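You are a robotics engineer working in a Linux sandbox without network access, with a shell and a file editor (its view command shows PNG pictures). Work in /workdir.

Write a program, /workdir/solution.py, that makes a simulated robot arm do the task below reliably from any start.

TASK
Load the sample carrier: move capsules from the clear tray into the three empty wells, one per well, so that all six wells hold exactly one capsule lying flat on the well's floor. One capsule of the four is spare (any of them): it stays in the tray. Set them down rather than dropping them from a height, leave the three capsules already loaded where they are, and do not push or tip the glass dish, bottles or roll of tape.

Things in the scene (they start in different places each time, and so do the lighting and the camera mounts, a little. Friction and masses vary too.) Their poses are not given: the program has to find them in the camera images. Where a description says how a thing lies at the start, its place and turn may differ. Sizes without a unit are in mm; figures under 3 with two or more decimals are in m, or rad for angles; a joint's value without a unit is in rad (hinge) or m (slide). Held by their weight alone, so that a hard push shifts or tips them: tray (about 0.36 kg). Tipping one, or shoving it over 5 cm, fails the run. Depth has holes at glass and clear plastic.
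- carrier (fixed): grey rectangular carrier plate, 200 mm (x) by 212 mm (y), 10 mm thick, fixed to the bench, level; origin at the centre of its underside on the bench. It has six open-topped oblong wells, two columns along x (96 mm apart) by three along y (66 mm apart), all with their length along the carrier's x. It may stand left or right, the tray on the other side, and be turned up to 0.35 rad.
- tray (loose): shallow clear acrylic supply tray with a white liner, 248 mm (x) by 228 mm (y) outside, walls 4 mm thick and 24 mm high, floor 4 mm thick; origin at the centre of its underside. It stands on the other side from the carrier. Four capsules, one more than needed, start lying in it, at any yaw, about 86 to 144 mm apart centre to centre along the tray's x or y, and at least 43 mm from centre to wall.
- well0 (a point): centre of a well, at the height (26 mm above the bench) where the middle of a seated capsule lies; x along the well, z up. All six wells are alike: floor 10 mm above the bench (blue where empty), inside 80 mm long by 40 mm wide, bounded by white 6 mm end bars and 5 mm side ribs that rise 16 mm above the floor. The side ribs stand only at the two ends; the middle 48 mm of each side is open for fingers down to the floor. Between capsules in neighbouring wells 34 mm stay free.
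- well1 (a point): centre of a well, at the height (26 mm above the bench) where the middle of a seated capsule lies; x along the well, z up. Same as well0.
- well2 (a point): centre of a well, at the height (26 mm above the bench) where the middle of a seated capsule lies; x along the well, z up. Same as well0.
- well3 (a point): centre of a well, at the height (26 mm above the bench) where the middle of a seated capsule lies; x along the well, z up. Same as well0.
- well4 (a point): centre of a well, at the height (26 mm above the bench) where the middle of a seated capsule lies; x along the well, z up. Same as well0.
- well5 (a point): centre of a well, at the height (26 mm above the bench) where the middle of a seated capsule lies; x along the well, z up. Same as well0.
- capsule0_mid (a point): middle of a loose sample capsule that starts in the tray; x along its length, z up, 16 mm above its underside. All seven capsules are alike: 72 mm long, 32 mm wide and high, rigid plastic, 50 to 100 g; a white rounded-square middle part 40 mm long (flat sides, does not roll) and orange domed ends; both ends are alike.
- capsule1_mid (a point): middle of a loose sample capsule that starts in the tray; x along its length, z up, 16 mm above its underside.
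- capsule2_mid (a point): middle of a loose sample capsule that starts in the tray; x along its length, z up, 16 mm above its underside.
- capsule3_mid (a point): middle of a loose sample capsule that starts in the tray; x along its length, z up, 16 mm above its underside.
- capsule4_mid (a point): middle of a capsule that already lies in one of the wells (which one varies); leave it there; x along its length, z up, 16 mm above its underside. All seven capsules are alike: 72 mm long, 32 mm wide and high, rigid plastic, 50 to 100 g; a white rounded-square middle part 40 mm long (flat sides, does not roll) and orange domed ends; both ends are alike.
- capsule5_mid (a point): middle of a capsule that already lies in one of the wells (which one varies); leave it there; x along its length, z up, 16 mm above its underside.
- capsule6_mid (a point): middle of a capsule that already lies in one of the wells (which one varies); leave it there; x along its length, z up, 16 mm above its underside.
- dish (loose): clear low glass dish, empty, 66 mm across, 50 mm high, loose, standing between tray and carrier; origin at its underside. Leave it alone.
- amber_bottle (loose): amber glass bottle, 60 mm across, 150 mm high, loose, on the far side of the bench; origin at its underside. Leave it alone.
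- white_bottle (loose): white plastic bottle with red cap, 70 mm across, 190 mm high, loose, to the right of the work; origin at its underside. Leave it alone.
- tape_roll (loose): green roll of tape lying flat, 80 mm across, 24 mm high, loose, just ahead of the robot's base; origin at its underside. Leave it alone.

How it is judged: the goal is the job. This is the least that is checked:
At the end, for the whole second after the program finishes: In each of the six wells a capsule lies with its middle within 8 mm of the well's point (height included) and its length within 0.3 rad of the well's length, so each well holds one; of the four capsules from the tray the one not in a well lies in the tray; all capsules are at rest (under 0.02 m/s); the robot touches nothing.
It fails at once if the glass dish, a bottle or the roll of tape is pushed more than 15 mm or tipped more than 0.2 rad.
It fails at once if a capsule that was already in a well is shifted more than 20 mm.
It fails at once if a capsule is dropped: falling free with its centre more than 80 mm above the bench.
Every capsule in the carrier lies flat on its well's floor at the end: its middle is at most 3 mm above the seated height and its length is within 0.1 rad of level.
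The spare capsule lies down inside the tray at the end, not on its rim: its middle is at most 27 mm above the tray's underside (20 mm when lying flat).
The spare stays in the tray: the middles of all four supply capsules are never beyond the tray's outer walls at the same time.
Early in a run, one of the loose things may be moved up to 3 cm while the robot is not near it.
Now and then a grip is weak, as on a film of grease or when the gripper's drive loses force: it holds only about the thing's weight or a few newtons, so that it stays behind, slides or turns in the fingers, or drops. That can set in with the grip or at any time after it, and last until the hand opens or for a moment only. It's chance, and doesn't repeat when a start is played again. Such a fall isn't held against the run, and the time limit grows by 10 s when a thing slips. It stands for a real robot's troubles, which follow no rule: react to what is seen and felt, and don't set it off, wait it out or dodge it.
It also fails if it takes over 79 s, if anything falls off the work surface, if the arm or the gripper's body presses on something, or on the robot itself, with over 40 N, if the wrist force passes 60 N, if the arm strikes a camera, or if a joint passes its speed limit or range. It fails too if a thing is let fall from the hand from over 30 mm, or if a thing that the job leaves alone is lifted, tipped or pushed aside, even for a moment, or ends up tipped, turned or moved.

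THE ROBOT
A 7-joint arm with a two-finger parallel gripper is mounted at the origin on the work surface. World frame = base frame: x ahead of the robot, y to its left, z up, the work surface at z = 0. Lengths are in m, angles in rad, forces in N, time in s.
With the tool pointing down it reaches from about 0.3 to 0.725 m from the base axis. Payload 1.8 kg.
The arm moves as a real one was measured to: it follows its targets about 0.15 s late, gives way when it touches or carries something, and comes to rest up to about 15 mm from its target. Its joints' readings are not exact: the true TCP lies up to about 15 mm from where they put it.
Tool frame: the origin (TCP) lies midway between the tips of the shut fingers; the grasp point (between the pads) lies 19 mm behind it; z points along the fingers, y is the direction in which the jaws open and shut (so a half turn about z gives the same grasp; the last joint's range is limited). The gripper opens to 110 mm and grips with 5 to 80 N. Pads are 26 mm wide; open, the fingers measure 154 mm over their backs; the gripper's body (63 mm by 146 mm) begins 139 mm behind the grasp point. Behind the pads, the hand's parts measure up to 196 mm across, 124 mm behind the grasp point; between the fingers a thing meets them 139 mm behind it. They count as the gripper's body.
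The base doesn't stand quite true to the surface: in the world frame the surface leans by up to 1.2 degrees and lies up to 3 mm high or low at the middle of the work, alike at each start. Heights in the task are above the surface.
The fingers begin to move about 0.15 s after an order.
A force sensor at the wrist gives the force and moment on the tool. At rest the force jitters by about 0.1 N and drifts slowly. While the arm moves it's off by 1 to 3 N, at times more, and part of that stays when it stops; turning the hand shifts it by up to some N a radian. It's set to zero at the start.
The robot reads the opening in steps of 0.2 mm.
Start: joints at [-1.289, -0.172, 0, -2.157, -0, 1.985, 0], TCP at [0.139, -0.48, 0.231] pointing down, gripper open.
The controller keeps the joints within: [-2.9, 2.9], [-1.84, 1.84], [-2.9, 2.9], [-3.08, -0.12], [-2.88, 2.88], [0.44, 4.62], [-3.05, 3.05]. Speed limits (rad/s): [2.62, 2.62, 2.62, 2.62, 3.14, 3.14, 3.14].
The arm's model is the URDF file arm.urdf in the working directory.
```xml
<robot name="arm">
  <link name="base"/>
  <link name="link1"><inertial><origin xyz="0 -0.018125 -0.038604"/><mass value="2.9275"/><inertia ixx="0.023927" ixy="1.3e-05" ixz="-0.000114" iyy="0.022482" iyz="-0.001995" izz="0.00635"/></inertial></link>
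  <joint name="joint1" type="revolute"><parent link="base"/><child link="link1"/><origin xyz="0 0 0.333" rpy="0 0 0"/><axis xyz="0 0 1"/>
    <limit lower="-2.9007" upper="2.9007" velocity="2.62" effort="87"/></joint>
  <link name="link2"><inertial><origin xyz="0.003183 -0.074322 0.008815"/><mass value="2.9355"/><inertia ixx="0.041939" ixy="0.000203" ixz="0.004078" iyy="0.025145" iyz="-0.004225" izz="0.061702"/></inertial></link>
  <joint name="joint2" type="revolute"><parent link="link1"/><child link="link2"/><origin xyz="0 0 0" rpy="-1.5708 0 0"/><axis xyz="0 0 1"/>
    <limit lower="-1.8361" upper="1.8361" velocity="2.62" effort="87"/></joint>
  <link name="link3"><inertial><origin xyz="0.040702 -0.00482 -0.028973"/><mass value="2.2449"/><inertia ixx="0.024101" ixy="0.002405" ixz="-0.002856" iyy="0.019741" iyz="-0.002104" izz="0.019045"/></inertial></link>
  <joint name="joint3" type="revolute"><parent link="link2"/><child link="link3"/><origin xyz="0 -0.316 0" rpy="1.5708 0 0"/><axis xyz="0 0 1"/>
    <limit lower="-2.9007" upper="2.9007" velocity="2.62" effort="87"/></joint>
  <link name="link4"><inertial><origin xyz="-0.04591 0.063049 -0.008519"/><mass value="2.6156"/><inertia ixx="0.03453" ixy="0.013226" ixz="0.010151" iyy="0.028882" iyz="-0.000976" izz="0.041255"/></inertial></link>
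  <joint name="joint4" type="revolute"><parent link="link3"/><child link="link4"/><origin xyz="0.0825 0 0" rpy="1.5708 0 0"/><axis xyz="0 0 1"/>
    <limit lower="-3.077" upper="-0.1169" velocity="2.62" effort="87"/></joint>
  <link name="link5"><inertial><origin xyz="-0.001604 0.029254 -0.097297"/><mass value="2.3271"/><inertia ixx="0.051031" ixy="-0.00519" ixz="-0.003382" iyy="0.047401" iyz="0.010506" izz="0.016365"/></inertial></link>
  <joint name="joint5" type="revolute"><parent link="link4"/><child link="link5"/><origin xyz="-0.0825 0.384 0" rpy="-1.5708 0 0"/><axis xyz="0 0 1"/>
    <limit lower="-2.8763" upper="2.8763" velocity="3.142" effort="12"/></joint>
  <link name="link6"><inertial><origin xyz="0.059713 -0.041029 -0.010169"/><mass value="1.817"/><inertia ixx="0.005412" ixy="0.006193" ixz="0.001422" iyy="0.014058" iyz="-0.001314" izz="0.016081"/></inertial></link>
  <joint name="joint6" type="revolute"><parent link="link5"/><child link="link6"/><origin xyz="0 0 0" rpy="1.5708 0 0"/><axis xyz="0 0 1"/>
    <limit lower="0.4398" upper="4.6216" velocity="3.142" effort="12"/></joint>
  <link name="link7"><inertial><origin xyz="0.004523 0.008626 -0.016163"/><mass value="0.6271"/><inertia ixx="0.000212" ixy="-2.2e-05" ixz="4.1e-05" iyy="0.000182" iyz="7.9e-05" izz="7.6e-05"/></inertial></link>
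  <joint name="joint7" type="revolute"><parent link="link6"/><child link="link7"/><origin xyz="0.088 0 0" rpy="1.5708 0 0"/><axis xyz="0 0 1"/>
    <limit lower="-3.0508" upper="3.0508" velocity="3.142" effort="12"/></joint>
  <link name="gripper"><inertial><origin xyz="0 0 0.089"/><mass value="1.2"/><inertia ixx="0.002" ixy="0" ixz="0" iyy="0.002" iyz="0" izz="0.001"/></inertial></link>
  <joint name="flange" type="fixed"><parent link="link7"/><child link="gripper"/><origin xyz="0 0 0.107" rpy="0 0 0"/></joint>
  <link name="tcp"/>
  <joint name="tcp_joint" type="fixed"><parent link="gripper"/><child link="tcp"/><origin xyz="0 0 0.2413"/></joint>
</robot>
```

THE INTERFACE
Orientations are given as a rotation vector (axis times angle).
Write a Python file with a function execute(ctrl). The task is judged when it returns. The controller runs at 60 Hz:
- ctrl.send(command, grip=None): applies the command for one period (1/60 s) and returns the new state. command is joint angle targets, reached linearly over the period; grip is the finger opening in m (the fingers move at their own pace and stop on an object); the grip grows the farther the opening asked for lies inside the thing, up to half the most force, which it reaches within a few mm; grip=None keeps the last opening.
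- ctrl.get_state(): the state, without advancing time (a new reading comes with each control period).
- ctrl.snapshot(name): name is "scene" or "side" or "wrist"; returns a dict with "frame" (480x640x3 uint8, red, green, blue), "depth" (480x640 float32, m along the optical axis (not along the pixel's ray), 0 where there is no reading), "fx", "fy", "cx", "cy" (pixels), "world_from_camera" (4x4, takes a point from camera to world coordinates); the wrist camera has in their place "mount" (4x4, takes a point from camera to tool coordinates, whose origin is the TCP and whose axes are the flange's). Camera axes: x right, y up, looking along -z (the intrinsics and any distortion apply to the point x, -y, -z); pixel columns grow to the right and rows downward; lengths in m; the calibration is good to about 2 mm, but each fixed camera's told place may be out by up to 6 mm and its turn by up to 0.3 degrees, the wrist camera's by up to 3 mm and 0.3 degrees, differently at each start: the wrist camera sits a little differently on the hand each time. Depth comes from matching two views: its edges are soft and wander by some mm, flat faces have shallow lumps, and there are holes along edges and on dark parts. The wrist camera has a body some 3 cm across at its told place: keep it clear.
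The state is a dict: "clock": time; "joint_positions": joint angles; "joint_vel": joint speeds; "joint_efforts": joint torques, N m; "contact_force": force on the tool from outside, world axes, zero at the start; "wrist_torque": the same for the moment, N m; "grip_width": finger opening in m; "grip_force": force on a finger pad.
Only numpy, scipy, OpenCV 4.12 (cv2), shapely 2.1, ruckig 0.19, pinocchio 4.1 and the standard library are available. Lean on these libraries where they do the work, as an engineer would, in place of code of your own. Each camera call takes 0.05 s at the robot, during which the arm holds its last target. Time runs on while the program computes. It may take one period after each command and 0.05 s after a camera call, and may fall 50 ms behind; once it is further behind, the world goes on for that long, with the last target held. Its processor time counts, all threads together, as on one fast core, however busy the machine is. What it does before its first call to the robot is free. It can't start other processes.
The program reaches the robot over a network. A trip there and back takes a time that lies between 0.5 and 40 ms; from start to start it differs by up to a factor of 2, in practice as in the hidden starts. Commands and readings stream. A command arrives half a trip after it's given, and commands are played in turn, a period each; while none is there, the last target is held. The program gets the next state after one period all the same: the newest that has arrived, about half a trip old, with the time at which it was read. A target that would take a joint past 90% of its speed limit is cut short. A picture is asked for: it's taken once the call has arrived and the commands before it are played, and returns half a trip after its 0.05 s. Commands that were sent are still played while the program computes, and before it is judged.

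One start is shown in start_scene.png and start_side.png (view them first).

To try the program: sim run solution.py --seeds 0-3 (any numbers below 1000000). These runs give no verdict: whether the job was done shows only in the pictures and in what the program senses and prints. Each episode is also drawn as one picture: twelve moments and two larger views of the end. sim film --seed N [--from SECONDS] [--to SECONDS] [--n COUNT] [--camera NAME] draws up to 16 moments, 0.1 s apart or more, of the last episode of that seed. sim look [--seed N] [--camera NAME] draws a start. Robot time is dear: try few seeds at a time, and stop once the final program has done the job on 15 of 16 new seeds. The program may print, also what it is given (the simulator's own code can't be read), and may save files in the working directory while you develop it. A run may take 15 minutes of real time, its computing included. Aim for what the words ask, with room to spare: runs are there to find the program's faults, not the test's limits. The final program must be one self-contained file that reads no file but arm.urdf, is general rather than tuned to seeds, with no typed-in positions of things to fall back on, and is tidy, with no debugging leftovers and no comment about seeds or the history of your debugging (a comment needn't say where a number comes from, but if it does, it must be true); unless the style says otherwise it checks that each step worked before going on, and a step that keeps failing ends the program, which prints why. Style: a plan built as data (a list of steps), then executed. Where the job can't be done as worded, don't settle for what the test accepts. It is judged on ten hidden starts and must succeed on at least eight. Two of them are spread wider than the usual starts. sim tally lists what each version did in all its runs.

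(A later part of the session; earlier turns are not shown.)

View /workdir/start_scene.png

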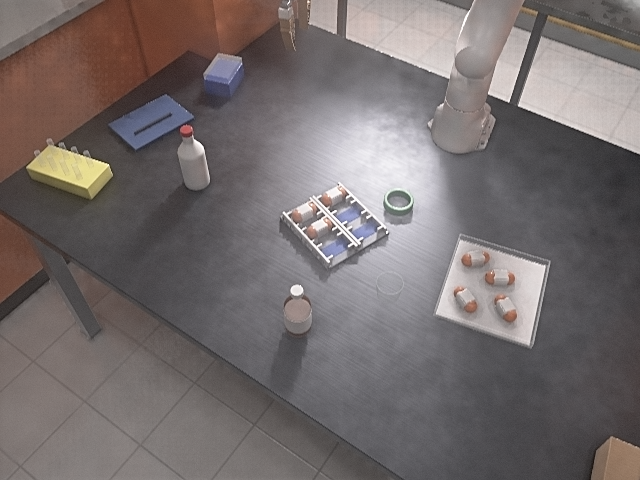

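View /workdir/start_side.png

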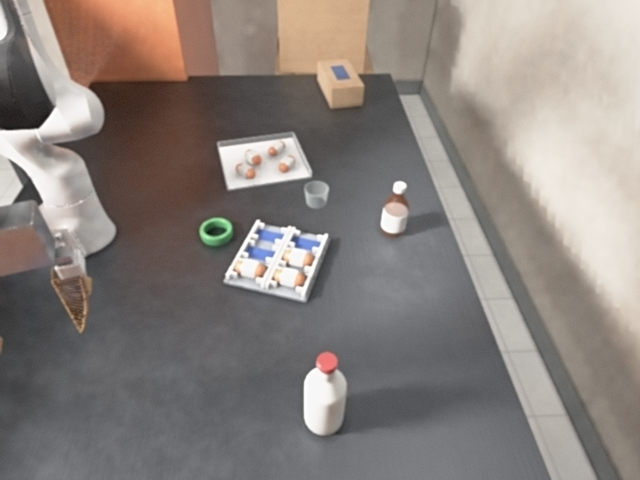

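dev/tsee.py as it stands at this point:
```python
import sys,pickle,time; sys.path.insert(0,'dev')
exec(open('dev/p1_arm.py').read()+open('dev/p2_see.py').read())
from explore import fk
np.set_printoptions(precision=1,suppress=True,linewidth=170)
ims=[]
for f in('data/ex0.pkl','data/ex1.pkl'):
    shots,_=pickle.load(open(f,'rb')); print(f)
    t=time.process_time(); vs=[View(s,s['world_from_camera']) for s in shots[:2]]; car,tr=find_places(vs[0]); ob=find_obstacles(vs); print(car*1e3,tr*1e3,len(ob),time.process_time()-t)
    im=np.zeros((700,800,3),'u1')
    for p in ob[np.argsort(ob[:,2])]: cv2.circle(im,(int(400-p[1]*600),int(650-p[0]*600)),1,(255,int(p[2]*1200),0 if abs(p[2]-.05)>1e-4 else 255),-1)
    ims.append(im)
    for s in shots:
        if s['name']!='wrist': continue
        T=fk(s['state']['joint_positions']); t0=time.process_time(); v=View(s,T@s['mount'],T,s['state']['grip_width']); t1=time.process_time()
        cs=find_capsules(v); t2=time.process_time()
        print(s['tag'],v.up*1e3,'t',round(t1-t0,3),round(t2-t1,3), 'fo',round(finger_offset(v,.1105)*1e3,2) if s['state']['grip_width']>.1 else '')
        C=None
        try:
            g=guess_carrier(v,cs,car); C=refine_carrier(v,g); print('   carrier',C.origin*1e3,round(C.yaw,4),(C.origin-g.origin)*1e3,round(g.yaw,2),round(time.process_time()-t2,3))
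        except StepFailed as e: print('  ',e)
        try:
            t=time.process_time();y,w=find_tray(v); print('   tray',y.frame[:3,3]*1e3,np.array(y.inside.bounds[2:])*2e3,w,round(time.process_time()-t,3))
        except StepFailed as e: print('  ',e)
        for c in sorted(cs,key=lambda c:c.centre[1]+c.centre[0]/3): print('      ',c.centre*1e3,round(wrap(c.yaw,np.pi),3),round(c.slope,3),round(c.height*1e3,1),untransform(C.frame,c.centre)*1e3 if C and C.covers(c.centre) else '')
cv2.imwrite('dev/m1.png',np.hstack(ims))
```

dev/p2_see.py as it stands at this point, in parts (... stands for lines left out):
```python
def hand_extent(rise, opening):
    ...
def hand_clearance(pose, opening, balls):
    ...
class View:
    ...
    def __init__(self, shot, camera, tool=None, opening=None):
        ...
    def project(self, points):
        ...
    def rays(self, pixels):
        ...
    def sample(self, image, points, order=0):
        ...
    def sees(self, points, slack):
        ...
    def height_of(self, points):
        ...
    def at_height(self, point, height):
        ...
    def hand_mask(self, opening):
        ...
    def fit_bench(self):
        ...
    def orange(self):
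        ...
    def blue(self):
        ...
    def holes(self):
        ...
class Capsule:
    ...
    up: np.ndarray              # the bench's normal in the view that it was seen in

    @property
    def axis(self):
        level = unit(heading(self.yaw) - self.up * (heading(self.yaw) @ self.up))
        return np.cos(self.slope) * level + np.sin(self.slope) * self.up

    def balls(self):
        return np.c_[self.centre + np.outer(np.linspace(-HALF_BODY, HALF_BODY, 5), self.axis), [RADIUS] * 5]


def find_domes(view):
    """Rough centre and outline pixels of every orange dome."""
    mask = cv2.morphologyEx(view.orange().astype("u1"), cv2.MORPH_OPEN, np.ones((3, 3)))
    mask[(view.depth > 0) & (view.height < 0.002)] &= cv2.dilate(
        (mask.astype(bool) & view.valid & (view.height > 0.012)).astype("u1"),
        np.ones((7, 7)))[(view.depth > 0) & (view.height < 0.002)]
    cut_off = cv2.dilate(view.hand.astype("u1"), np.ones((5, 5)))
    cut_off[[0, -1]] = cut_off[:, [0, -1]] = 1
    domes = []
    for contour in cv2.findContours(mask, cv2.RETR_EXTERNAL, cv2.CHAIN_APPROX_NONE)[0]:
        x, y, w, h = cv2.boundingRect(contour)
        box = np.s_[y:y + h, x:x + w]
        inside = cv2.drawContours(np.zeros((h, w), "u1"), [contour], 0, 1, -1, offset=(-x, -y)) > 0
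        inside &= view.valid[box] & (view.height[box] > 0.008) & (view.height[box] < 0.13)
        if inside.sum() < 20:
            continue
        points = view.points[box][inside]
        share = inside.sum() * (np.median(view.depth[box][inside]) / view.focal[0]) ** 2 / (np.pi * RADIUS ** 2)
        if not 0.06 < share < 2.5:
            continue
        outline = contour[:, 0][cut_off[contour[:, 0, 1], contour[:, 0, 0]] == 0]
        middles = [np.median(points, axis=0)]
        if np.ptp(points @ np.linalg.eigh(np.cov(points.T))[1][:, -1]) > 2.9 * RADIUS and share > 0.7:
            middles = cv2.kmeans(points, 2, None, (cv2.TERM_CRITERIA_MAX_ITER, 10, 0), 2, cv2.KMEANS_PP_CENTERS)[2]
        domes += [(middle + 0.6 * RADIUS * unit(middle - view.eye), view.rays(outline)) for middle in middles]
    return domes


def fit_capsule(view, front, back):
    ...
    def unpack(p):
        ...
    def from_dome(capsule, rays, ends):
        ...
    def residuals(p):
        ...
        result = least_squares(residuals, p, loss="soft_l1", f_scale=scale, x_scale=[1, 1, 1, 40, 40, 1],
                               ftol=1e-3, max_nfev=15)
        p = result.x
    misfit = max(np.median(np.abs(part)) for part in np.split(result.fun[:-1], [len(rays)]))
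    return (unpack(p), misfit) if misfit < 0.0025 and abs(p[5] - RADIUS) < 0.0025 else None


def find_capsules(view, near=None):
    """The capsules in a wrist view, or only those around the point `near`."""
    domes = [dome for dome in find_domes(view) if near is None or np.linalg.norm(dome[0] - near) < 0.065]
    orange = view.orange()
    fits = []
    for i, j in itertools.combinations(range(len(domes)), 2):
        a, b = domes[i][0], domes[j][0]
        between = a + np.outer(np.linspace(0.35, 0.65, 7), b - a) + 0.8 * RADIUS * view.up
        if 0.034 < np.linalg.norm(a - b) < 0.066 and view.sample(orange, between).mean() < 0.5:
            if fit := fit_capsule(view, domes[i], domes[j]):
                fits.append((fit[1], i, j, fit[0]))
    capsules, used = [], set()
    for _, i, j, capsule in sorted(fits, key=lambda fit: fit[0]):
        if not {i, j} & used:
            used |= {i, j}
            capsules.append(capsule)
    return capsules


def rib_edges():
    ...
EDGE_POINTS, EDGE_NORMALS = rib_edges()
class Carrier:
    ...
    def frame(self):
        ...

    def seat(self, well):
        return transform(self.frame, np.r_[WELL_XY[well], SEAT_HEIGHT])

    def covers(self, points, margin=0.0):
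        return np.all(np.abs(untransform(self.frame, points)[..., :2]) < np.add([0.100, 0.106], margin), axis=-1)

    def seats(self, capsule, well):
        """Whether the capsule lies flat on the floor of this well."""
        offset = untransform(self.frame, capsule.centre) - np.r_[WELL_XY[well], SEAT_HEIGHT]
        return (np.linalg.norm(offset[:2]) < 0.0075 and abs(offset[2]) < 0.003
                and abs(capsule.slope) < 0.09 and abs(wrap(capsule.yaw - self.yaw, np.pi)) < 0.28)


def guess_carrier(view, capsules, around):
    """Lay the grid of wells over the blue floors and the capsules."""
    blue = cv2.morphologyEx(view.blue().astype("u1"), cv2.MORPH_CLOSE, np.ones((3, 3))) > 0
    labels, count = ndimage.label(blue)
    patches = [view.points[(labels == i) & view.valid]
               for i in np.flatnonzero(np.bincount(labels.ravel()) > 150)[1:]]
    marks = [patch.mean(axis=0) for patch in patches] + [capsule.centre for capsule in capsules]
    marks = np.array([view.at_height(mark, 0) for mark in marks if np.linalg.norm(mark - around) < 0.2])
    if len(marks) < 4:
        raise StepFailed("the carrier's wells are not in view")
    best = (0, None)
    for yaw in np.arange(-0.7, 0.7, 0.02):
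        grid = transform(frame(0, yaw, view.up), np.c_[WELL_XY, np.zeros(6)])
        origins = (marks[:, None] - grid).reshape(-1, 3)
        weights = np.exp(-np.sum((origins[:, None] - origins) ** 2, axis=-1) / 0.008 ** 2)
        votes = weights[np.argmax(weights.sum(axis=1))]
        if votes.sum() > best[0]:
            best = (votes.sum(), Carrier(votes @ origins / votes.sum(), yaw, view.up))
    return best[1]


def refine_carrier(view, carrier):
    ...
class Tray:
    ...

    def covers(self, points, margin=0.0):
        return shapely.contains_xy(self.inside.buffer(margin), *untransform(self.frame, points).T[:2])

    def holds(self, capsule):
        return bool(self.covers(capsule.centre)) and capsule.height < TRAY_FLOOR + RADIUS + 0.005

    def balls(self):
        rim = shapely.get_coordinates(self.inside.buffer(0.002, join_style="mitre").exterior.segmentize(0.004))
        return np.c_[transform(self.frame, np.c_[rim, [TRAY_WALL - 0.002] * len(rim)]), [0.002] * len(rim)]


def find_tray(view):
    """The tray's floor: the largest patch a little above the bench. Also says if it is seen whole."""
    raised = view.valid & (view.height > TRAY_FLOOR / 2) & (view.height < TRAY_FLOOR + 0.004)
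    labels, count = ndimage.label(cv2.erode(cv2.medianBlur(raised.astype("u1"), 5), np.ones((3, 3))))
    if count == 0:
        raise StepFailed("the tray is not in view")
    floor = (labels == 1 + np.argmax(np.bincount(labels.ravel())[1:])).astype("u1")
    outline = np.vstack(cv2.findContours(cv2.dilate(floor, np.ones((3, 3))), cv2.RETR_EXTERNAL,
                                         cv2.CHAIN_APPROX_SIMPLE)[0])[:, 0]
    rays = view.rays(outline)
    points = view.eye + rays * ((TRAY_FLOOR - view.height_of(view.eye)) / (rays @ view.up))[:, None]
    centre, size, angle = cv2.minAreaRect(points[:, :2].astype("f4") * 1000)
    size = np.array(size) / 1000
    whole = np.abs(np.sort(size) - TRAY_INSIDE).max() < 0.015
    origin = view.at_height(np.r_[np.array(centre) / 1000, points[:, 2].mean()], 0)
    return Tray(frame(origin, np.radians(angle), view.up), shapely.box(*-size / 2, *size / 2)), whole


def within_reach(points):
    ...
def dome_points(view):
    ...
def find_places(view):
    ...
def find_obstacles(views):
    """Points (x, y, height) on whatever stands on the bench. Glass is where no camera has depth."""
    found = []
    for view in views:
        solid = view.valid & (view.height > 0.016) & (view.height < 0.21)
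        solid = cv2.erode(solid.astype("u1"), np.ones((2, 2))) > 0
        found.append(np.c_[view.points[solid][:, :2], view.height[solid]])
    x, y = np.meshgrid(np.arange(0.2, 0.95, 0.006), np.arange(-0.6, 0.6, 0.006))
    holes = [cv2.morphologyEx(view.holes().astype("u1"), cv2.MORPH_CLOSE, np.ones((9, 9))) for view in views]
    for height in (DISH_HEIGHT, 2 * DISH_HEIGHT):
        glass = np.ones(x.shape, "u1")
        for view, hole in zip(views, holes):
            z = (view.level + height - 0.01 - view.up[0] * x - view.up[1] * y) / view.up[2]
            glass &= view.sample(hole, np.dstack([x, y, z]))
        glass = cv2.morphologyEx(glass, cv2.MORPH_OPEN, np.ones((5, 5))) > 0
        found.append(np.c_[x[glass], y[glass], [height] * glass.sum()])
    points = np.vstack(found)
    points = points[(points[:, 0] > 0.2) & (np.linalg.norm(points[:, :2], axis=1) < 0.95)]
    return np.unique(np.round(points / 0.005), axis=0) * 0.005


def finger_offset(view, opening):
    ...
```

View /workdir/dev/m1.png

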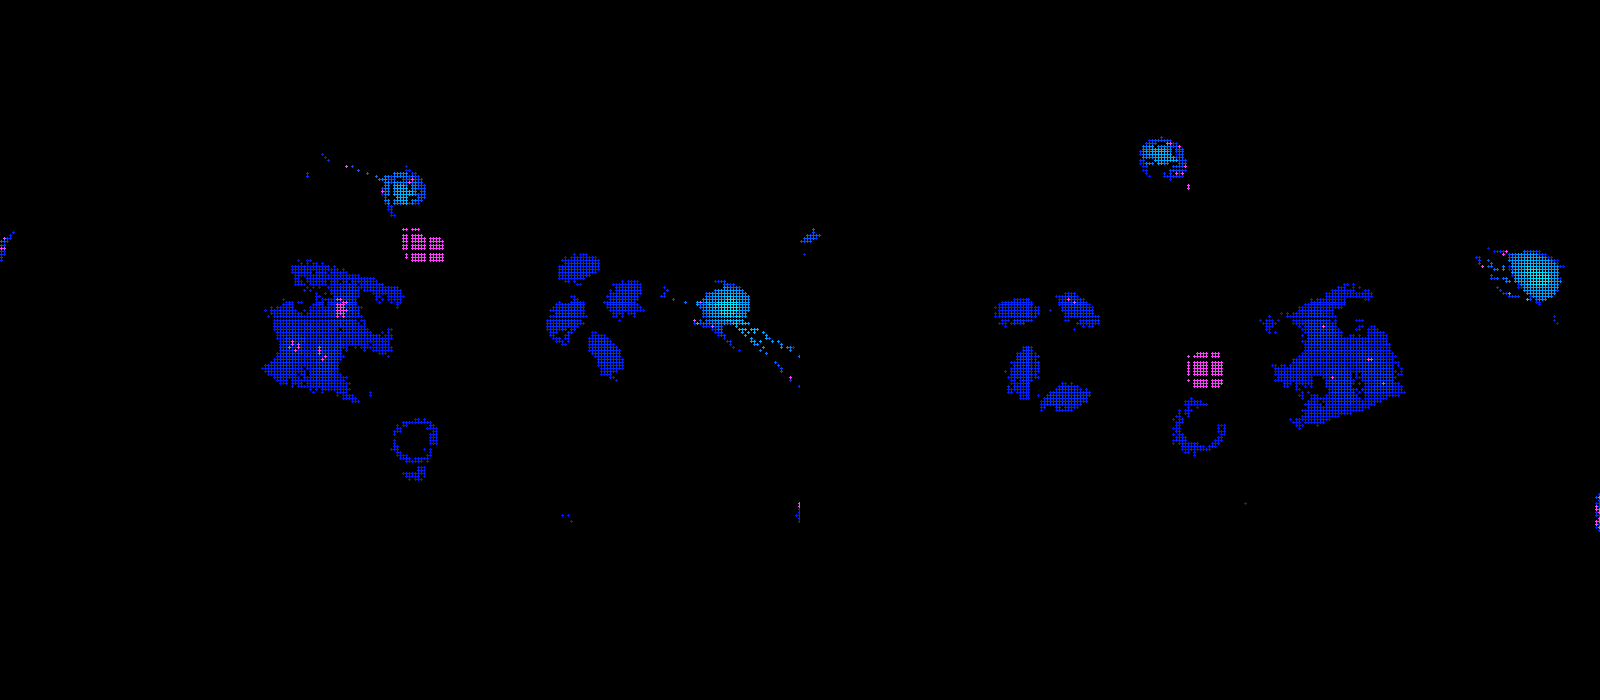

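```bash
cd /workdir; python3 - <<'E'
s=open('dev/p2_see.py').read()
a=s.index("    mask[(view.depth > 0) & (view.height < 0.002)] &=");b=s.index("    cut_off = cv2.dilate")
s=s[:a]+"""    raised = (mask > 0) & view.valid & (view.height > 0.012)
    mask &= cv2.dilate(raised.astype("u1"), np.ones((9, 9)))
"""+s[b:]
s=s.replace("""        solid = cv2.erode(solid.astype("u1"), np.ones((2, 2))) > 0
""","""        solid &= cv2.morphologyEx(view.depth, cv2.MORPH_GRADIENT, np.ones((3, 3))) < 0.02
""")
s=s.replace("""    return np.unique(np.round(points / 0.005), axis=0) * 0.005
""","""    points = np.unique(np.round(points / 0.005), axis=0) * 0.005
    return points[cKDTree(points).query_ball_point(points, 0.013, return_length=True) > 5]
""")
s=s.replace("abs(capsule.slope) < 0.09","abs(capsule.slope) < 0.12")
s=s.replace("        labels, count = ndimage","        labels, count = ndimage").replace("labels, count = ndimage.label(blue)","labels = ndimage.label(blue)[0]")
s=s.replace('''    def seats(self''','''    def balls(self):
        return np.c_[transform(self.frame, EDGE_POINTS - 0.0025 * (EDGE_NORMALS + UP)), [0.003] * len(EDGE_POINTS)]

    def seats(self''')
open('dev/p2_see.py','w').write(s)
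E
cat > dev/p3_job.py <<'E'


# ---------------------------------------------------------------------------------------- the job

@dataclass
class Grasp:
    capsule: Capsule
    pose: np.ndarray
    opening: float
    clearance: float
    score: float


class Loader:
    """What is known about the bench, and the steps that a plan is made of."""

    def __init__(self, ctrl):
        self.ctrl, self.arm = ctrl, Arm(ctrl)
        self.mount_shift = np.zeros(3)
        self.carrier_place = self.tray_place = None
        self.carrier = self.tray = None
        self.standing = np.zeros((0, 3))    # points on things that stand on the bench
        self.preloaded = None               # wells that were full at the start
        self.filled = set()
        self.loose = []                     # capsules that are neither in a well nor in the hand
        self.grasp = None
        self.held = None                    # middle (in the tool frame) and slope of the capsule in the hand
        self.goal = None                    # pose of the hand that seats it

    # Looking

    def look(self):
        shot = self.ctrl.snapshot("wrist")
        self.arm.state = self.ctrl.get_state()
        tool, mount = self.arm.tool(), np.array(shot["mount"])
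        mount[:3, 3] += self.mount_shift
        return View(shot, tool @ mount, tool, self.arm.state["grip_width"])

    def look_fixed(self):
        views = [View(shot, np.array(shot["world_from_camera"])) for shot in map(self.ctrl.snapshot, ("scene", "side"))]
        self.standing = np.vstack([self.standing, find_obstacles(views)])
        return views

    def look_down_on(self, place):
        """Go high above a place, a little short of it, so that it shows ahead of the fingers."""
        arm = self.arm
        yaw = np.arctan2(place[1], place[0])
        goal = hand_pose(np.clip(np.hypot(*place[:2]) - 0.095, 0.33, 0.62) * heading(yaw) + SURVEY_HEIGHT * UP, yaw)
        distance = np.linalg.norm(goal[:2] - arm.pose[:2])
        clear = 0.14 if distance < 0.2 else 0.25
        arm.move(shifted(arm.pose, max(clear - arm.pose[2], 0) * UP), goal, pace=arm.FREE,
                 until=lambda: self.open_above(0.12))
        arm.settle(tolerance=0.01)
        return self.look()

    def open_above(self, height):
        if self.arm.tool()[2, 3] > height:
            self.arm.opening = WIDE

    def note_loose(self, view, capsules, on_carrier):
        """Replace what was known about loose capsules where this view shows them."""
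        def kept(old):
            shown = view.sample(~view.hand, old.balls()[::4, :3] + np.outer([-0.02, 0.02], old.axis)).all()
            if not on_carrier and self.carrier.covers(old.centre, 0.02):
                shown = False
            return not shown and all(np.linalg.norm(old.centre - new.centre) > 0.022 for new in capsules)

        if not on_carrier:
            capsules = [capsule for capsule in capsules if not self.carrier.covers(capsule.centre, 0.02)]
        self.loose = [old for old in self.loose if kept(old)] + capsules

    def missing(self):
        return 7 - len(self.filled) - len(self.loose)

    def find_work(self):
        self.mount_shift[1] -= finger_offset(self.look(), self.arm.state["grip_width"])
        self.carrier_place, self.tray_place = find_places(self.look_fixed()[0])

    def survey_carrier(self):
        view = self.look_down_on(self.carrier_place)
        capsules = find_capsules(view)
        self.carrier = carrier = refine_carrier(view, self.carrier or guess_carrier(view, capsules, self.carrier_place))
        self.carrier_place = carrier.origin
        seated = {well: capsule for well in range(6) for capsule in capsules if carrier.seats(capsule, well)}
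        if self.preloaded is None:
            floors = [transform(carrier.frame, np.c_[xy + [(-0.01, 0), (0, 0), (0.01, 0)], [WELL_FLOOR] * 3])
                      for xy in WELL_XY]
            full = {well for well in range(6) if not view.sample(view.blue(), floors[well]).any()}
            if len(full) != 3:
                raise StepFailed(f"{len(full)} wells look full instead of 3")
            self.preloaded = full
        self.filled = self.preloaded | set(seated)
        self.note_loose(view, [capsule for capsule in capsules if all(
            np.linalg.norm(capsule.centre - carrier.seat(well)) > 0.015 for well in self.filled)], on_carrier=True)

    def survey_tray(self):
        view = self.look_down_on(self.tray_place)
        self.tray, whole = find_tray(view)
        self.tray_place = self.tray.frame[:3, 3]
        if not whole:
            raise StepFailed("the tray is not wholly in view")
        self.note_loose(view, find_capsules(view), on_carrier=False)

    def account_for_all(self):
        """Look further until all seven capsules are found: in the carrier, then wherever orange shows."""
        if self.missing() != 0:
            self.survey_carrier()
        if self.missing() > 0:
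            spots = np.vstack([dome_points(view) for view in self.look_fixed()])
            spots = spots[~self.carrier.covers(spots, 0.01) & ~self.tray.covers(spots, 0.01)]
            if len(spots):
                crowd = cKDTree(spots).query_ball_point(spots, 0.05, return_length=True)
                view = self.look_down_on(spots[np.argmax(crowd)])
                self.note_loose(view, find_capsules(view), on_carrier=False)
        if self.missing() != 0:
            raise StepFailed(f"{7 - self.missing()} capsules are accounted for instead of 7")

    # Choosing

    def bystanders(self):
        """Points (x, y, height) on the dish, the bottles, the tape and whatever else is to be left alone."""
        points = self.standing
        return points[~(self.carrier.covers(points, 0.02) | self.tray.covers(points, 0.015)) | (points[:, 2] > 0.09)]

    def surroundings(self, capsule):
        """Balls that stand for everything the hand must miss when it takes this capsule."""
        points = self.bystanders()
        points = points + (capsule.centre[2] - capsule.height) * UP
        seated = [Capsule(self.carrier.seat(well), self.carrier.yaw, 0, SEAT_HEIGHT, self.carrier.up)
                  for well in self.filled]
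        others = [other.balls() for other in self.loose + seated
                  if np.linalg.norm(other.centre - capsule.centre) > 0.022]
        balls = np.vstack([np.c_[points, np.where(points[:, 2] > 0.07, 0.015, 0.004)],
                           self.tray.balls(), self.carrier.balls(), *others])
        return balls[np.linalg.norm(balls[:, :2] - capsule.centre[:2], axis=1) < 0.18]

    def best_grasp(self, capsule, near_yaw):
        """The grasp across the capsule's middle that has room and departs least from the usual one."""
        balls = self.surroundings(capsule)
        yaw = near_yaw + wrap(capsule.yaw - near_yaw, np.pi)
        slope = capsule.slope * np.cos(yaw - capsule.yaw)
        slope = np.clip(slope, -0.5, 0.5) if abs(slope) > 0.12 else 0.0
        up = unit(np.cos(slope) * capsule.up - np.sin(slope) * heading(yaw))
        floor = (WELL_FLOOR if self.carrier.covers(capsule.centre, 0.02)
                 else TRAY_FLOOR if self.tray.covers(capsule.centre, 0.02) else 0.0)
        deepest = min(GRIP_DEPTH, capsule.height - floor - 0.005 - 0.013 * abs(np.sin(slope)))
        grasps = []
        for opening, raised, along, turn in itertools.product(
                (0.056, 0.048, 0.042), (0, 0.004), (0, -0.006, 0.006), (0, -0.15, 0.15)):
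            if opening < 2 * RADIUS + 0.009 + 0.04 * abs(turn):
                continue
            pose = hand_pose(capsule.centre + along * capsule.axis - (deepest - raised) * up, yaw + turn, up)
            clearance = hand_clearance(pose, opening, balls)
            departure = 0.15 * (0.056 - opening) + raised + 0.5 * abs(along) + 0.02 * abs(turn)
            grasps.append(Grasp(capsule, pose, opening, clearance, min(clearance, 0.007) - departure))
        return max(grasps, key=lambda grasp: grasp.score)

    def route(self, start, end):
        """A corner, if one is needed, that keeps a carried capsule away from the bystanders."""
        points = self.bystanders()
        across = np.cross(UP, unit(end - start))
        corners = [start + share * (end - start) + side * across
                   for share in (0.25, 0.5, 0.75) for side in np.arange(-0.2, 0.201, 0.02)]
        paths = np.array([np.vstack([np.linspace(start, corner, 20), np.linspace(corner, end, 20)])[:, :2]
                          for corner in corners])
        costs = np.linalg.norm(np.diff(paths, axis=1), axis=2).sum(axis=1)
        costs += 50 * np.maximum(np.abs(np.linalg.norm(paths, axis=2) - 0.52) - 0.19, 0).max(axis=1)
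        for lowest, room, weight in ((0, 0.04, 3), (0.04, 0.07, 6), (0.07, 0.12, 40)):
            if (tall := points[:, 2] > lowest).any():
                gaps = cKDTree(points[tall, :2]).query(paths, distance_upper_bound=room)[0]
                intrusion = np.maximum(room - gaps, 0)
                costs += weight * (intrusion.max(axis=1) + intrusion.mean(axis=1))
        return corners[np.argmin(costs)]

    # Picking

    def choose(self, well):
        """Take a capsule that has gone astray before any from the tray, so that the spare stays there."""
        strays = [capsule for capsule in self.loose if not self.tray.holds(capsule)]
        grasps = [self.best_grasp(capsule, self.carrier.yaw) for capsule in strays or self.loose]
        grasps = [grasp for grasp in grasps if grasp.clearance > 0 and self.arm.reaches(grasp.pose)]
        if not grasps:
            raise StepFailed("no capsule that may be taken has room for the fingers within reach")
        self.grasp = max(grasps, key=lambda grasp: grasp.score - 0.005 * np.linalg.norm(
            grasp.pose[:3] - self.carrier.seat(well)))

    def approach(self):
        """Hover over the capsule and measure it again from there."""
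        arm, grasp = self.arm, self.grasp
        hover = self.along_fingers(grasp.pose, 0.045)
        arm.opening = 0.060
        arm.move(shifted(hover, 0.09 * UP), hover, pace=arm.FREE)
        arm.settle(tolerance=0.003)
        seen = find_capsules(self.look(), near=grasp.capsule.centre)
        seen = [capsule for capsule in seen if np.linalg.norm(capsule.centre - grasp.capsule.centre) < 0.012]
        if not seen:
            raise StepFailed("the capsule is not where it was")
        self.grasp = self.best_grasp(seen[0], grasp.pose[3])
        if self.grasp.clearance < -0.002:
            raise StepFailed("no room for the fingers")
        self.loose.remove(grasp.capsule)

    @staticmethod
    def along_fingers(pose, distance):
        """The pose drawn back by `distance` along the fingers."""
        return shifted(pose, -distance * pose_matrix(pose)[:3, 2])

    def pressed(self, limit):
        """A test of whether the upward force on the hand has grown by `limit` from now."""
        start = self.arm.force[2]
        return lambda: self.arm.force[2] - start > limit

    def grip(self):
        arm, grasp = self.arm, self.grasp
        arm.opening = grasp.opening
        arm.move(self.along_fingers(grasp.pose, 0.036), pace=arm.NEAR)
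        if arm.move(grasp.pose, pace=arm.NEAR, until=self.pressed(7)):
            raise StepFailed("the fingers met something on the way down")
        arm.settle(tolerance=0.001, timeout=0.5)
        arm.set_opening(SQUEEZE)
        if not arm.holding:
            raise StepFailed(f"the fingers closed to {arm.state['grip_width'] * 1000:.0f} mm")

    def carry_along(self, *poses, pace):
        if self.arm.move(*poses, pace=pace, until=lambda: not self.arm.holding):
            raise StepFailed("the capsule slipped out of the hand")

    def measure_held(self, view):
        """Find how the capsule sits between the fingers, and check that it can be placed like that."""
        usual = transform(view.tool, np.array([0, 0, -GRIP_DEPTH]))
        seen = [capsule for capsule in find_capsules(view, near=usual) if np.linalg.norm(capsule.centre - usual) < 0.025]
        if not seen or not self.arm.holding:
            raise StepFailed("no capsule is seen sitting properly in the hand")
        centre, axis = untransform(view.tool, seen[0].centre), seen[0].axis @ view.tool[:3, :3]
        slope = np.arctan(-axis[2] / axis[0])
        if abs(centre[0]) > 0.010 or centre[2] > 0.001 or abs(slope) > 0.35:
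            raise StepFailed(f"the capsule has slid or turned in the hand: at {np.round(centre * 1000)} mm, "
                             f"{slope:.2f} rad")
        self.held = centre, slope if abs(slope) > 0.08 else 0.0

    def lift(self):
        capsule = self.grasp.capsule
        rise = max(CARRY_HEIGHT + GRIP_DEPTH - capsule.height, 0.03)
        self.carry_along(shifted(self.arm.pose, rise * capsule.up), pace=self.arm.LOADED)
        self.arm.settle(tolerance=0.01)
        self.measure_held(self.look())

    # Placing

    def seating_pose(self, well):
        """The pose of the hand that puts the capsule, held as it is, flat into the well."""
        centre, slope = self.held
        up = unit(np.cos(slope) * self.carrier.up + np.sin(slope) * heading(self.carrier.yaw))
        pose = hand_pose(np.zeros(3), self.carrier.yaw, up)
        return shifted(pose, self.carrier.seat(well) - pose_matrix(pose)[:3, :3] @ centre)

    def carry_to(self, pose):
        middle = (self.arm.pose + pose) / 2
        middle[:3] = self.route(self.arm.pose[:3], pose[:3])
        self.carry_along(middle, pose, pace=self.arm.LOADED)

    def carry(self, well):
        self.goal = self.seating_pose(well)
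        self.carry_to(shifted(self.goal, (CARRY_HEIGHT + GRIP_DEPTH - SEAT_HEIGHT) * self.carrier.up))
        self.arm.settle(tolerance=0.005)
        self.aim(well)

    def aim(self, well):
        """Measure well and capsule in one picture; returns how far the hand is to the side of its goal."""
        view = self.look()
        self.measure_held(view)
        self.carrier = refine_carrier(view, self.carrier)
        self.goal = self.seating_pose(well)
        return np.linalg.norm(np.cross(self.goal[:3] - view.tool[:3, 3], view.up))

    def align(self, well):
        """Bring the capsule to just above the ribs, in line with the well."""
        for _ in range(3):
            self.carry_along(shifted(self.goal, 0.024 * self.carrier.up), pace=self.arm.NEAR)
            self.arm.settle(tolerance=0.001, timeout=0.5)
            if self.aim(well) < 0.002:
                return
        raise StepFailed("the capsule does not come in line with the well")

    def lower(self, pose, up, brisk_to, beyond):
        """Lower the hand towards `pose` until it is felt to bear; returns how far above `pose` that was."""
        arm = self.arm
        touched = arm.move(shifted(pose, brisk_to * up), pace=arm.NEAR, until=self.pressed(6))
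        if not touched:
            touched = arm.move(shifted(pose, -beyond * up), pace=arm.FEELING, until=self.pressed(3))
        if not touched:
            raise StepFailed("nothing was felt under the capsule")
        height = (arm.tool()[:3, 3] - pose[:3]) @ up
        arm.move(shifted(arm.pose, (height - (arm.pose[:3] - pose[:3]) @ up - 0.001) * up), pace=arm.NEAR)
        return height

    def set_down(self, well):
        for _ in range(2):
            height = self.lower(self.goal, self.carrier.up, brisk_to=0.005, beyond=0.014)
            if height < 0.003 or not self.arm.holding:
                return
            self.align(well)
        raise StepFailed(f"the capsule stops {height * 1000:.0f} mm above the well's floor")

    def release(self, opening=0.046):
        """Open just enough to let go, and draw the fingers straight back."""
        arm = self.arm
        arm.set_opening(opening)
        if arm.state["grip_width"] < opening - 0.004:
            raise StepFailed("the fingers do not open")
        arm.move(self.along_fingers(arm.pose, 0.05), pace=arm.LOADED)

    def check_well(self, well):
        self.arm.settle(tolerance=0.01)
        view = self.look()
        self.carrier = refine_carrier(view, self.carrier)
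        if not any(self.carrier.seats(capsule, well) for capsule in find_capsules(view, near=self.carrier.seat(well))):
            raise StepFailed("no capsule lies flat in the well")
        self.filled.add(well)

    def check_result(self):
        self.survey_carrier()
        if len(self.filled) < 6:
            raise StepFailed(f"only {len(self.filled)} wells hold a capsule lying flat")
        if len(self.loose) != 1 or not self.tray.holds(self.loose[0]):
            raise StepFailed("the spare capsule is not lying in the tray")

    # Recovering

    def free_hand(self):
        """Lay a capsule that is still in the hand down on a free spot in the tray, and back away."""
        arm = self.arm
        arm.wait(0.3)
        if not arm.holding:
            if arm.opening == SQUEEZE:
                arm.set_opening(max(0.046, arm.state["grip_width"] + 0.006))
            arm.move(self.along_fingers(arm.pose, 0.045), pace=arm.LOADED)
            return
        floor = self.tray.inside.buffer(-0.05)
        spots = np.mgrid[-0.08:0.081:0.01, -0.08:0.081:0.01].reshape(2, -1).T
        spots = spots[shapely.contains_xy(floor, *spots.T)]
        spots = transform(self.tray.frame, np.c_[spots, [TRAY_FLOOR + RADIUS - GRIP_DEPTH] * len(spots)])
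        balls = np.vstack([capsule.balls()[:, :3] for capsule in self.loose])
        room = np.minimum(cKDTree(balls).query(spots)[0], 0.075)
        up = self.tray.frame[:3, 2]
        pose = hand_pose(spots[np.argmax(room - 0.05 * np.linalg.norm(spots - arm.pose[:3], axis=1))], arm.pose[3], up)
        above = shifted(pose, (CARRY_HEIGHT + 0.01) * up)
        self.carry_along(shifted(arm.pose, max(above[2] - arm.pose[2], 0) * UP), pace=arm.LOADED)
        self.carry_to(above)
        self.lower(pose, up, brisk_to=0.02, beyond=0.016)
        self.release(0.052)


# --------------------------------------------------------------------------------------- the plan

@dataclass(frozen=True)
class Step:
    action: Callable            # a method of Loader
    well: int | None = None

    def __str__(self):
        return self.action.__name__.replace("_", " ") + ("" if self.well is None else f" (well {self.well})")

    def run(self, loader):
        return self.action(loader) if self.well is None else self.action(loader, self.well)


def build_plan(loader):
    """The steps that remain, given what is known. Until the carrier has been seen they only look."""
    if loader.preloaded is None:
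        return [Step(Loader.find_work)] * (loader.carrier_place is None) + [Step(Loader.survey_carrier)]
    plan = []
    for well in sorted(set(range(6)) - loader.filled):
        plan += [Step(Loader.survey_tray), Step(Loader.account_for_all), Step(Loader.choose, well),
                 Step(Loader.approach), Step(Loader.grip), Step(Loader.lift),
                 Step(Loader.carry, well), Step(Loader.align, well), Step(Loader.set_down, well),
                 Step(Loader.release), Step(Loader.check_well, well)]
    return plan + [Step(Loader.check_result)]


def execute(ctrl):
    loader = Loader(ctrl)
    failures = Counter()
    plan = build_plan(loader)
    while plan:
        step = plan.pop(0)
        filled = set(loader.filled)
        try:
            step.run(loader)
        except StepFailed as reason:
            failures[step] += 1
            print(f"{ctrl.get_state()['clock']:5.1f} s  {step} failed: {reason}")
            if failures[step] >= MAX_FAILURES:
                print(f"Giving up: {step} failed {MAX_FAILURES} times.")
                return
            plan = [Step(Loader.free_hand)] + build_plan(loader)
        else:
            if loader.filled != filled and step.action is not Loader.check_result:
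                plan = build_plan(loader)
    print(f"{ctrl.get_state()['clock']:5.1f} s  done: all six wells are loaded and the spare is in the tray.")
E
cat > dev/wrap.py <<'E'


# ---- development wrapper
import pickle as _pk, os as _os, time as _time
_execute=execute
np.set_printoptions(precision=1,suppress=True,linewidth=170)
def execute(ctrl):
    log=[];shots=[];cur=['']
    class C:
        def get_state(s): return ctrl.get_state()
        def send(s,q,g=None):
            st=ctrl.send(q,g); log.append((np.array(q),st,g,cur[0],L[0].arm.pose.copy())); return st
        def snapshot(s,n):
            x=ctrl.snapshot(n); y=dict(x); y.update(name=n,tag=cur[0],state=ctrl.get_state()); shots.append(y); return x
    L=[None]; run=Step.run
    def r(s,l):
        L[0]=l; cur[0]=str(s); n=len(log); t=ctrl.get_state()['clock']; l.note=''
        try: run(s,l)
        finally:
            st=l.arm.state; a=s.action.__name__; x=''
            if a in('choose','approach') and l.grasp: g=l.grasp; x=f'{g.capsule.centre*1e3} h{g.capsule.height*1e3:.1f} sl{g.capsule.slope:.2f} yaw{g.pose[3]:.2f} op{g.opening} cl{g.clearance*1e3:.1f} sc{g.score*1e3:.1f}'
            if a=='grip': x=f"w{st['grip_width']*1e3:.1f} f{st['grip_force']:.1f} err{(l.arm.tool()[:3,3]-l.grasp.pose[:3])*1e3}"
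            if a in('lift','carry','align') and l.held: x=f"held{l.held[0]*1e3} {l.held[1]:.2f} f{st['grip_force']:.1f}"
            if a in('carry','align','set_down') and l.goal is not None: x+=f" off{(l.arm.tool()[:3,3]-l.goal[:3])@l.carrier.frame[:3,:3]*1e3}"
            if a.startswith(('survey','account','check_r')): x=f'{l.filled} loose {len(l.loose)}'
            if a in('check_well','check_result'): x+=' '.join(f'{(lambda p:p-np.r_[WELL_XY[np.argmin(np.linalg.norm(WELL_XY-p[:2],axis=1))],.026])(untransform(l.carrier.frame,c.centre))*1e3}{c.slope:.2f}' for c in last[0] if l.carrier.covers(c.centre))
            F=np.array([e[1]['contact_force'] for e in log[n:]]+[st['contact_force']])
            if _os.path.exists('dev/verbose') or a in('approach','set_down','check_well','lift','check_result'): print(f"{t:5.1f} {cur[0]:20s} F{np.abs(F-F[0]).max(0)} {x}")
    Step.run=r
    last=[[]]; fc=find_capsules
    def f(*a,**k): last[0]=fc(*a,**k); return last[0]
    globals()['find_capsules']=f
    try: _execute(C())
    finally:
        Step.run=run; globals()['find_capsules']=fc
        fn=f'data/r{int(_time.time()*10)%10**6}_{_os.getpid()}.pkl'; _pk.dump((shots,log),open(fn,'wb')); print(fn)
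E
cat > dev/mk.sh <<'E'
cd /workdir; cat solution.py dev/wrap.py > dev/run.py
E
cat dev/p1_arm.py dev/p2_see.py dev/p3_job.py > solution.py; touch dev/verbose; sh dev/mk.sh; sim run dev/run.py --seeds 1
```

```text
seed 1: stopped at 79.00 s: out of time (79.0 s, 0.68 s of it while the program computed)
  peaks (forces smoothed over 0.04 s; joint_speed as a share of its limit): {'wrist_N': 6.43, 'joint_speed': 0.56}
  printed:
      0.0 find work            F[0. 0. 0.] 
      0.3 survey carrier       F[2.5 3.5 1.5] {0, 1, 4} loose 0
      2.6 survey tray          F[3.1 3.7 1.4] {0, 1, 4} loose 4
      4.6 account for all      F[0. 0. 0.] {0, 1, 4} loose 4
      4.6 choose (well 2)      F[0. 0. 0.] [574.1 198.8  36.7] h19.8 sl-0.00 yaw0.92 op0.056 cl12.1 sc7.0
      4.6 approach             F[3.  1.2 2.7] [572.8 200.6  33.1] h19.7 sl-0.00 yaw0.92 op0.056 cl12.7 sc7.0
      6.5 grip                 F[0.6 1.  1.4] w29.9 f40.0 err[ 0.5  0.6 -0.3]
      8.8 lift                 F[0.7 0.5 2.4] held[ -0.5  -0.1 -10. ] 0.00 f40.0
     10.0 carry (well 2)       F[2.4 2.2 1.5] held[-1.4 -0.8 -9.9] 0.00 f40.0 off[-1.6 -2.5 53. ]
     12.8 align (well 2)       F[0.6 0.5 1.2] held[ -1.2  -0.7 -10.1] 0.00 f40.0 off[ 0.9 -1.  24.8]
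     14.1 set down (well 2)    F[ 3.8  0.9 16. ]  off[ 0.3 -0.6 -0.6]
     15.6 release              F[0.9 0.7 3.6] 
     16.8 check well (well 2)  F[1.1 0.5 1.6] [ 0.4 -1.2 -0.3]0.02
     17.4 survey tray          F[1.8 3.3 3.7] {0, 1, 2, 4} loose 3
     19.9 account for all      F[0. 0. 0.] {0, 1, 2, 4} loose 3
     19.9 choose (well 3)      F[0. 0. 0.] [479.3 291.9  34.9] h19.7 sl-0.03 yaw-0.43 op0.056 cl16.6 sc7.0
     19.9 approach             F[1.1 1.6 2.8] [475.6 295.   32.7] h19.7 sl-0.01 yaw-0.43 op0.056 cl14.2 sc7.0
     22.0 grip                 F[0.8 0.6 1.5] w29.9 f40.0 err[ 0.6  0.3 -0.4]
     24.1 lift                 F[0.9 0.9 2.7] held[ -0.9   0.2 -10.5] 0.00 f40.0
     25.4 carry (well 3)       F[1.7 2.8 1. ] held[ -0.9   0.2 -10.5] 0.00 f40.0 off[ 0.9  0.4 51.5]
     28.4 s  carry (well 3) failed: no capsule is seen sitting properly in the hand
     28.4 free hand            F[1.7 2.3 6.5] 
     35.5 survey tray          F[2.3 1.2 4. ] {0, 1, 2, 4} loose 3
     37.8 account for all      F[0. 0. 0.] {0, 1, 2, 4} loose 3
     37.8 choose (well 3)      F[0. 0. 0.] [569.2 198.8  36.8] h20.0 sl0.06 yaw0.30 op0.056 cl15.7 sc7.0
     37.8 approach             F[3.4 1.4 3.4] [567.6 200.8  32.9] h19.7 sl0.02 yaw0.31 op0.056 cl16.5 sc7.0
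     39.7 grip                 F[0.7 0.6 0.8] w29.9 f40.0 err[ 0.6  0.4 -0.3]
     41.9 lift                 F[0.9 0.9 2.5] held[-1.  -0.1 -9.9] 0.00 f40.0
     43.1 carry (well 3)       F[1.5 2.4 1.3] held[-1.  -0.1 -9.9] 0.00 f40.0 off[ 0.1 -0.4 51.7]
     45.7 s  carry (well 3) failed: no capsule is seen sitting properly in the hand
     45.7 free hand            F[ 3.1  2.5 12.2] 
     52.9 survey tray          F[2.6 1.3 4.1] {0, 1, 2, 4} loose 3
     55.1 account for all      F[0. 0. 0.] {0, 1, 2, 4} loose 3
     55.1 choose (well 3)      F[0. 0. 0.] [569.3 198.3  36.5] h19.7 sl0.00 yaw0.30 op0.056 cl15.1 sc7.0
     55.1 approach             F[2.6 1.5 2.7] [567.6 200.5  32.8] h19.6 sl0.01 yaw0.30 op0.056 cl16.1 sc7.0
     57.0 grip                 F[0.6 0.6 1.2] w29.9 f40.0 err[ 0.6  0.5 -0.4]
     59.3 lift                 F[0.7 0.9 2.8] held[ -0.9  -0.1 -10.2] 0.00 f40.0
     60.5 carry (well 3)       F[1.5 3.1 1.2] held[ -0.9  -0.1 -10.2] 0.00 f40.0 off[ 0.  -0.5 51.7]
     63.0 s  carry (well 3) failed: no capsule is seen sitting properly in the hand
     63.0 free hand            F[2.1 2.5 8.3] 
     70.2 survey tray          F[2.6 1.7 4. ] {0, 1, 2, 4} loose 3
     72.4 account for all      F[0. 0. 0.] {0, 1, 2, 4} loose 3
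     72.4 choose (well 3)      F[0. 0. 0.] [569.3 198.1  36.2] h19.4 sl0.00 yaw0.30 op0.056 cl14.9 sc7.0
     72.4 approach             F[2.9 1.  2.7] [567.6 200.4  32.9] h19.7 sl-0.01 yaw0.30 op0.056 cl16.1 sc7.0
     74.3 grip                 F[0.5 0.6 1.5] w29.9 f40.0 err[ 0.6  0.3 -0.3]
     76.6 lift                 F[0.7 0.8 3. ] held[-1.  -0.2 -9.9] 0.00 f40.0
     77.8 carry (well 3)       F[1.7 2.4 1.1] held[-1.  -0.2 -9.9] 0.00 f40.0 off[ 94.8 224.6  54.4]
    data/r232137_4648.pkl
seed 1 drawn, picture: /workdir/pics/film_3_1.png
1 run
```

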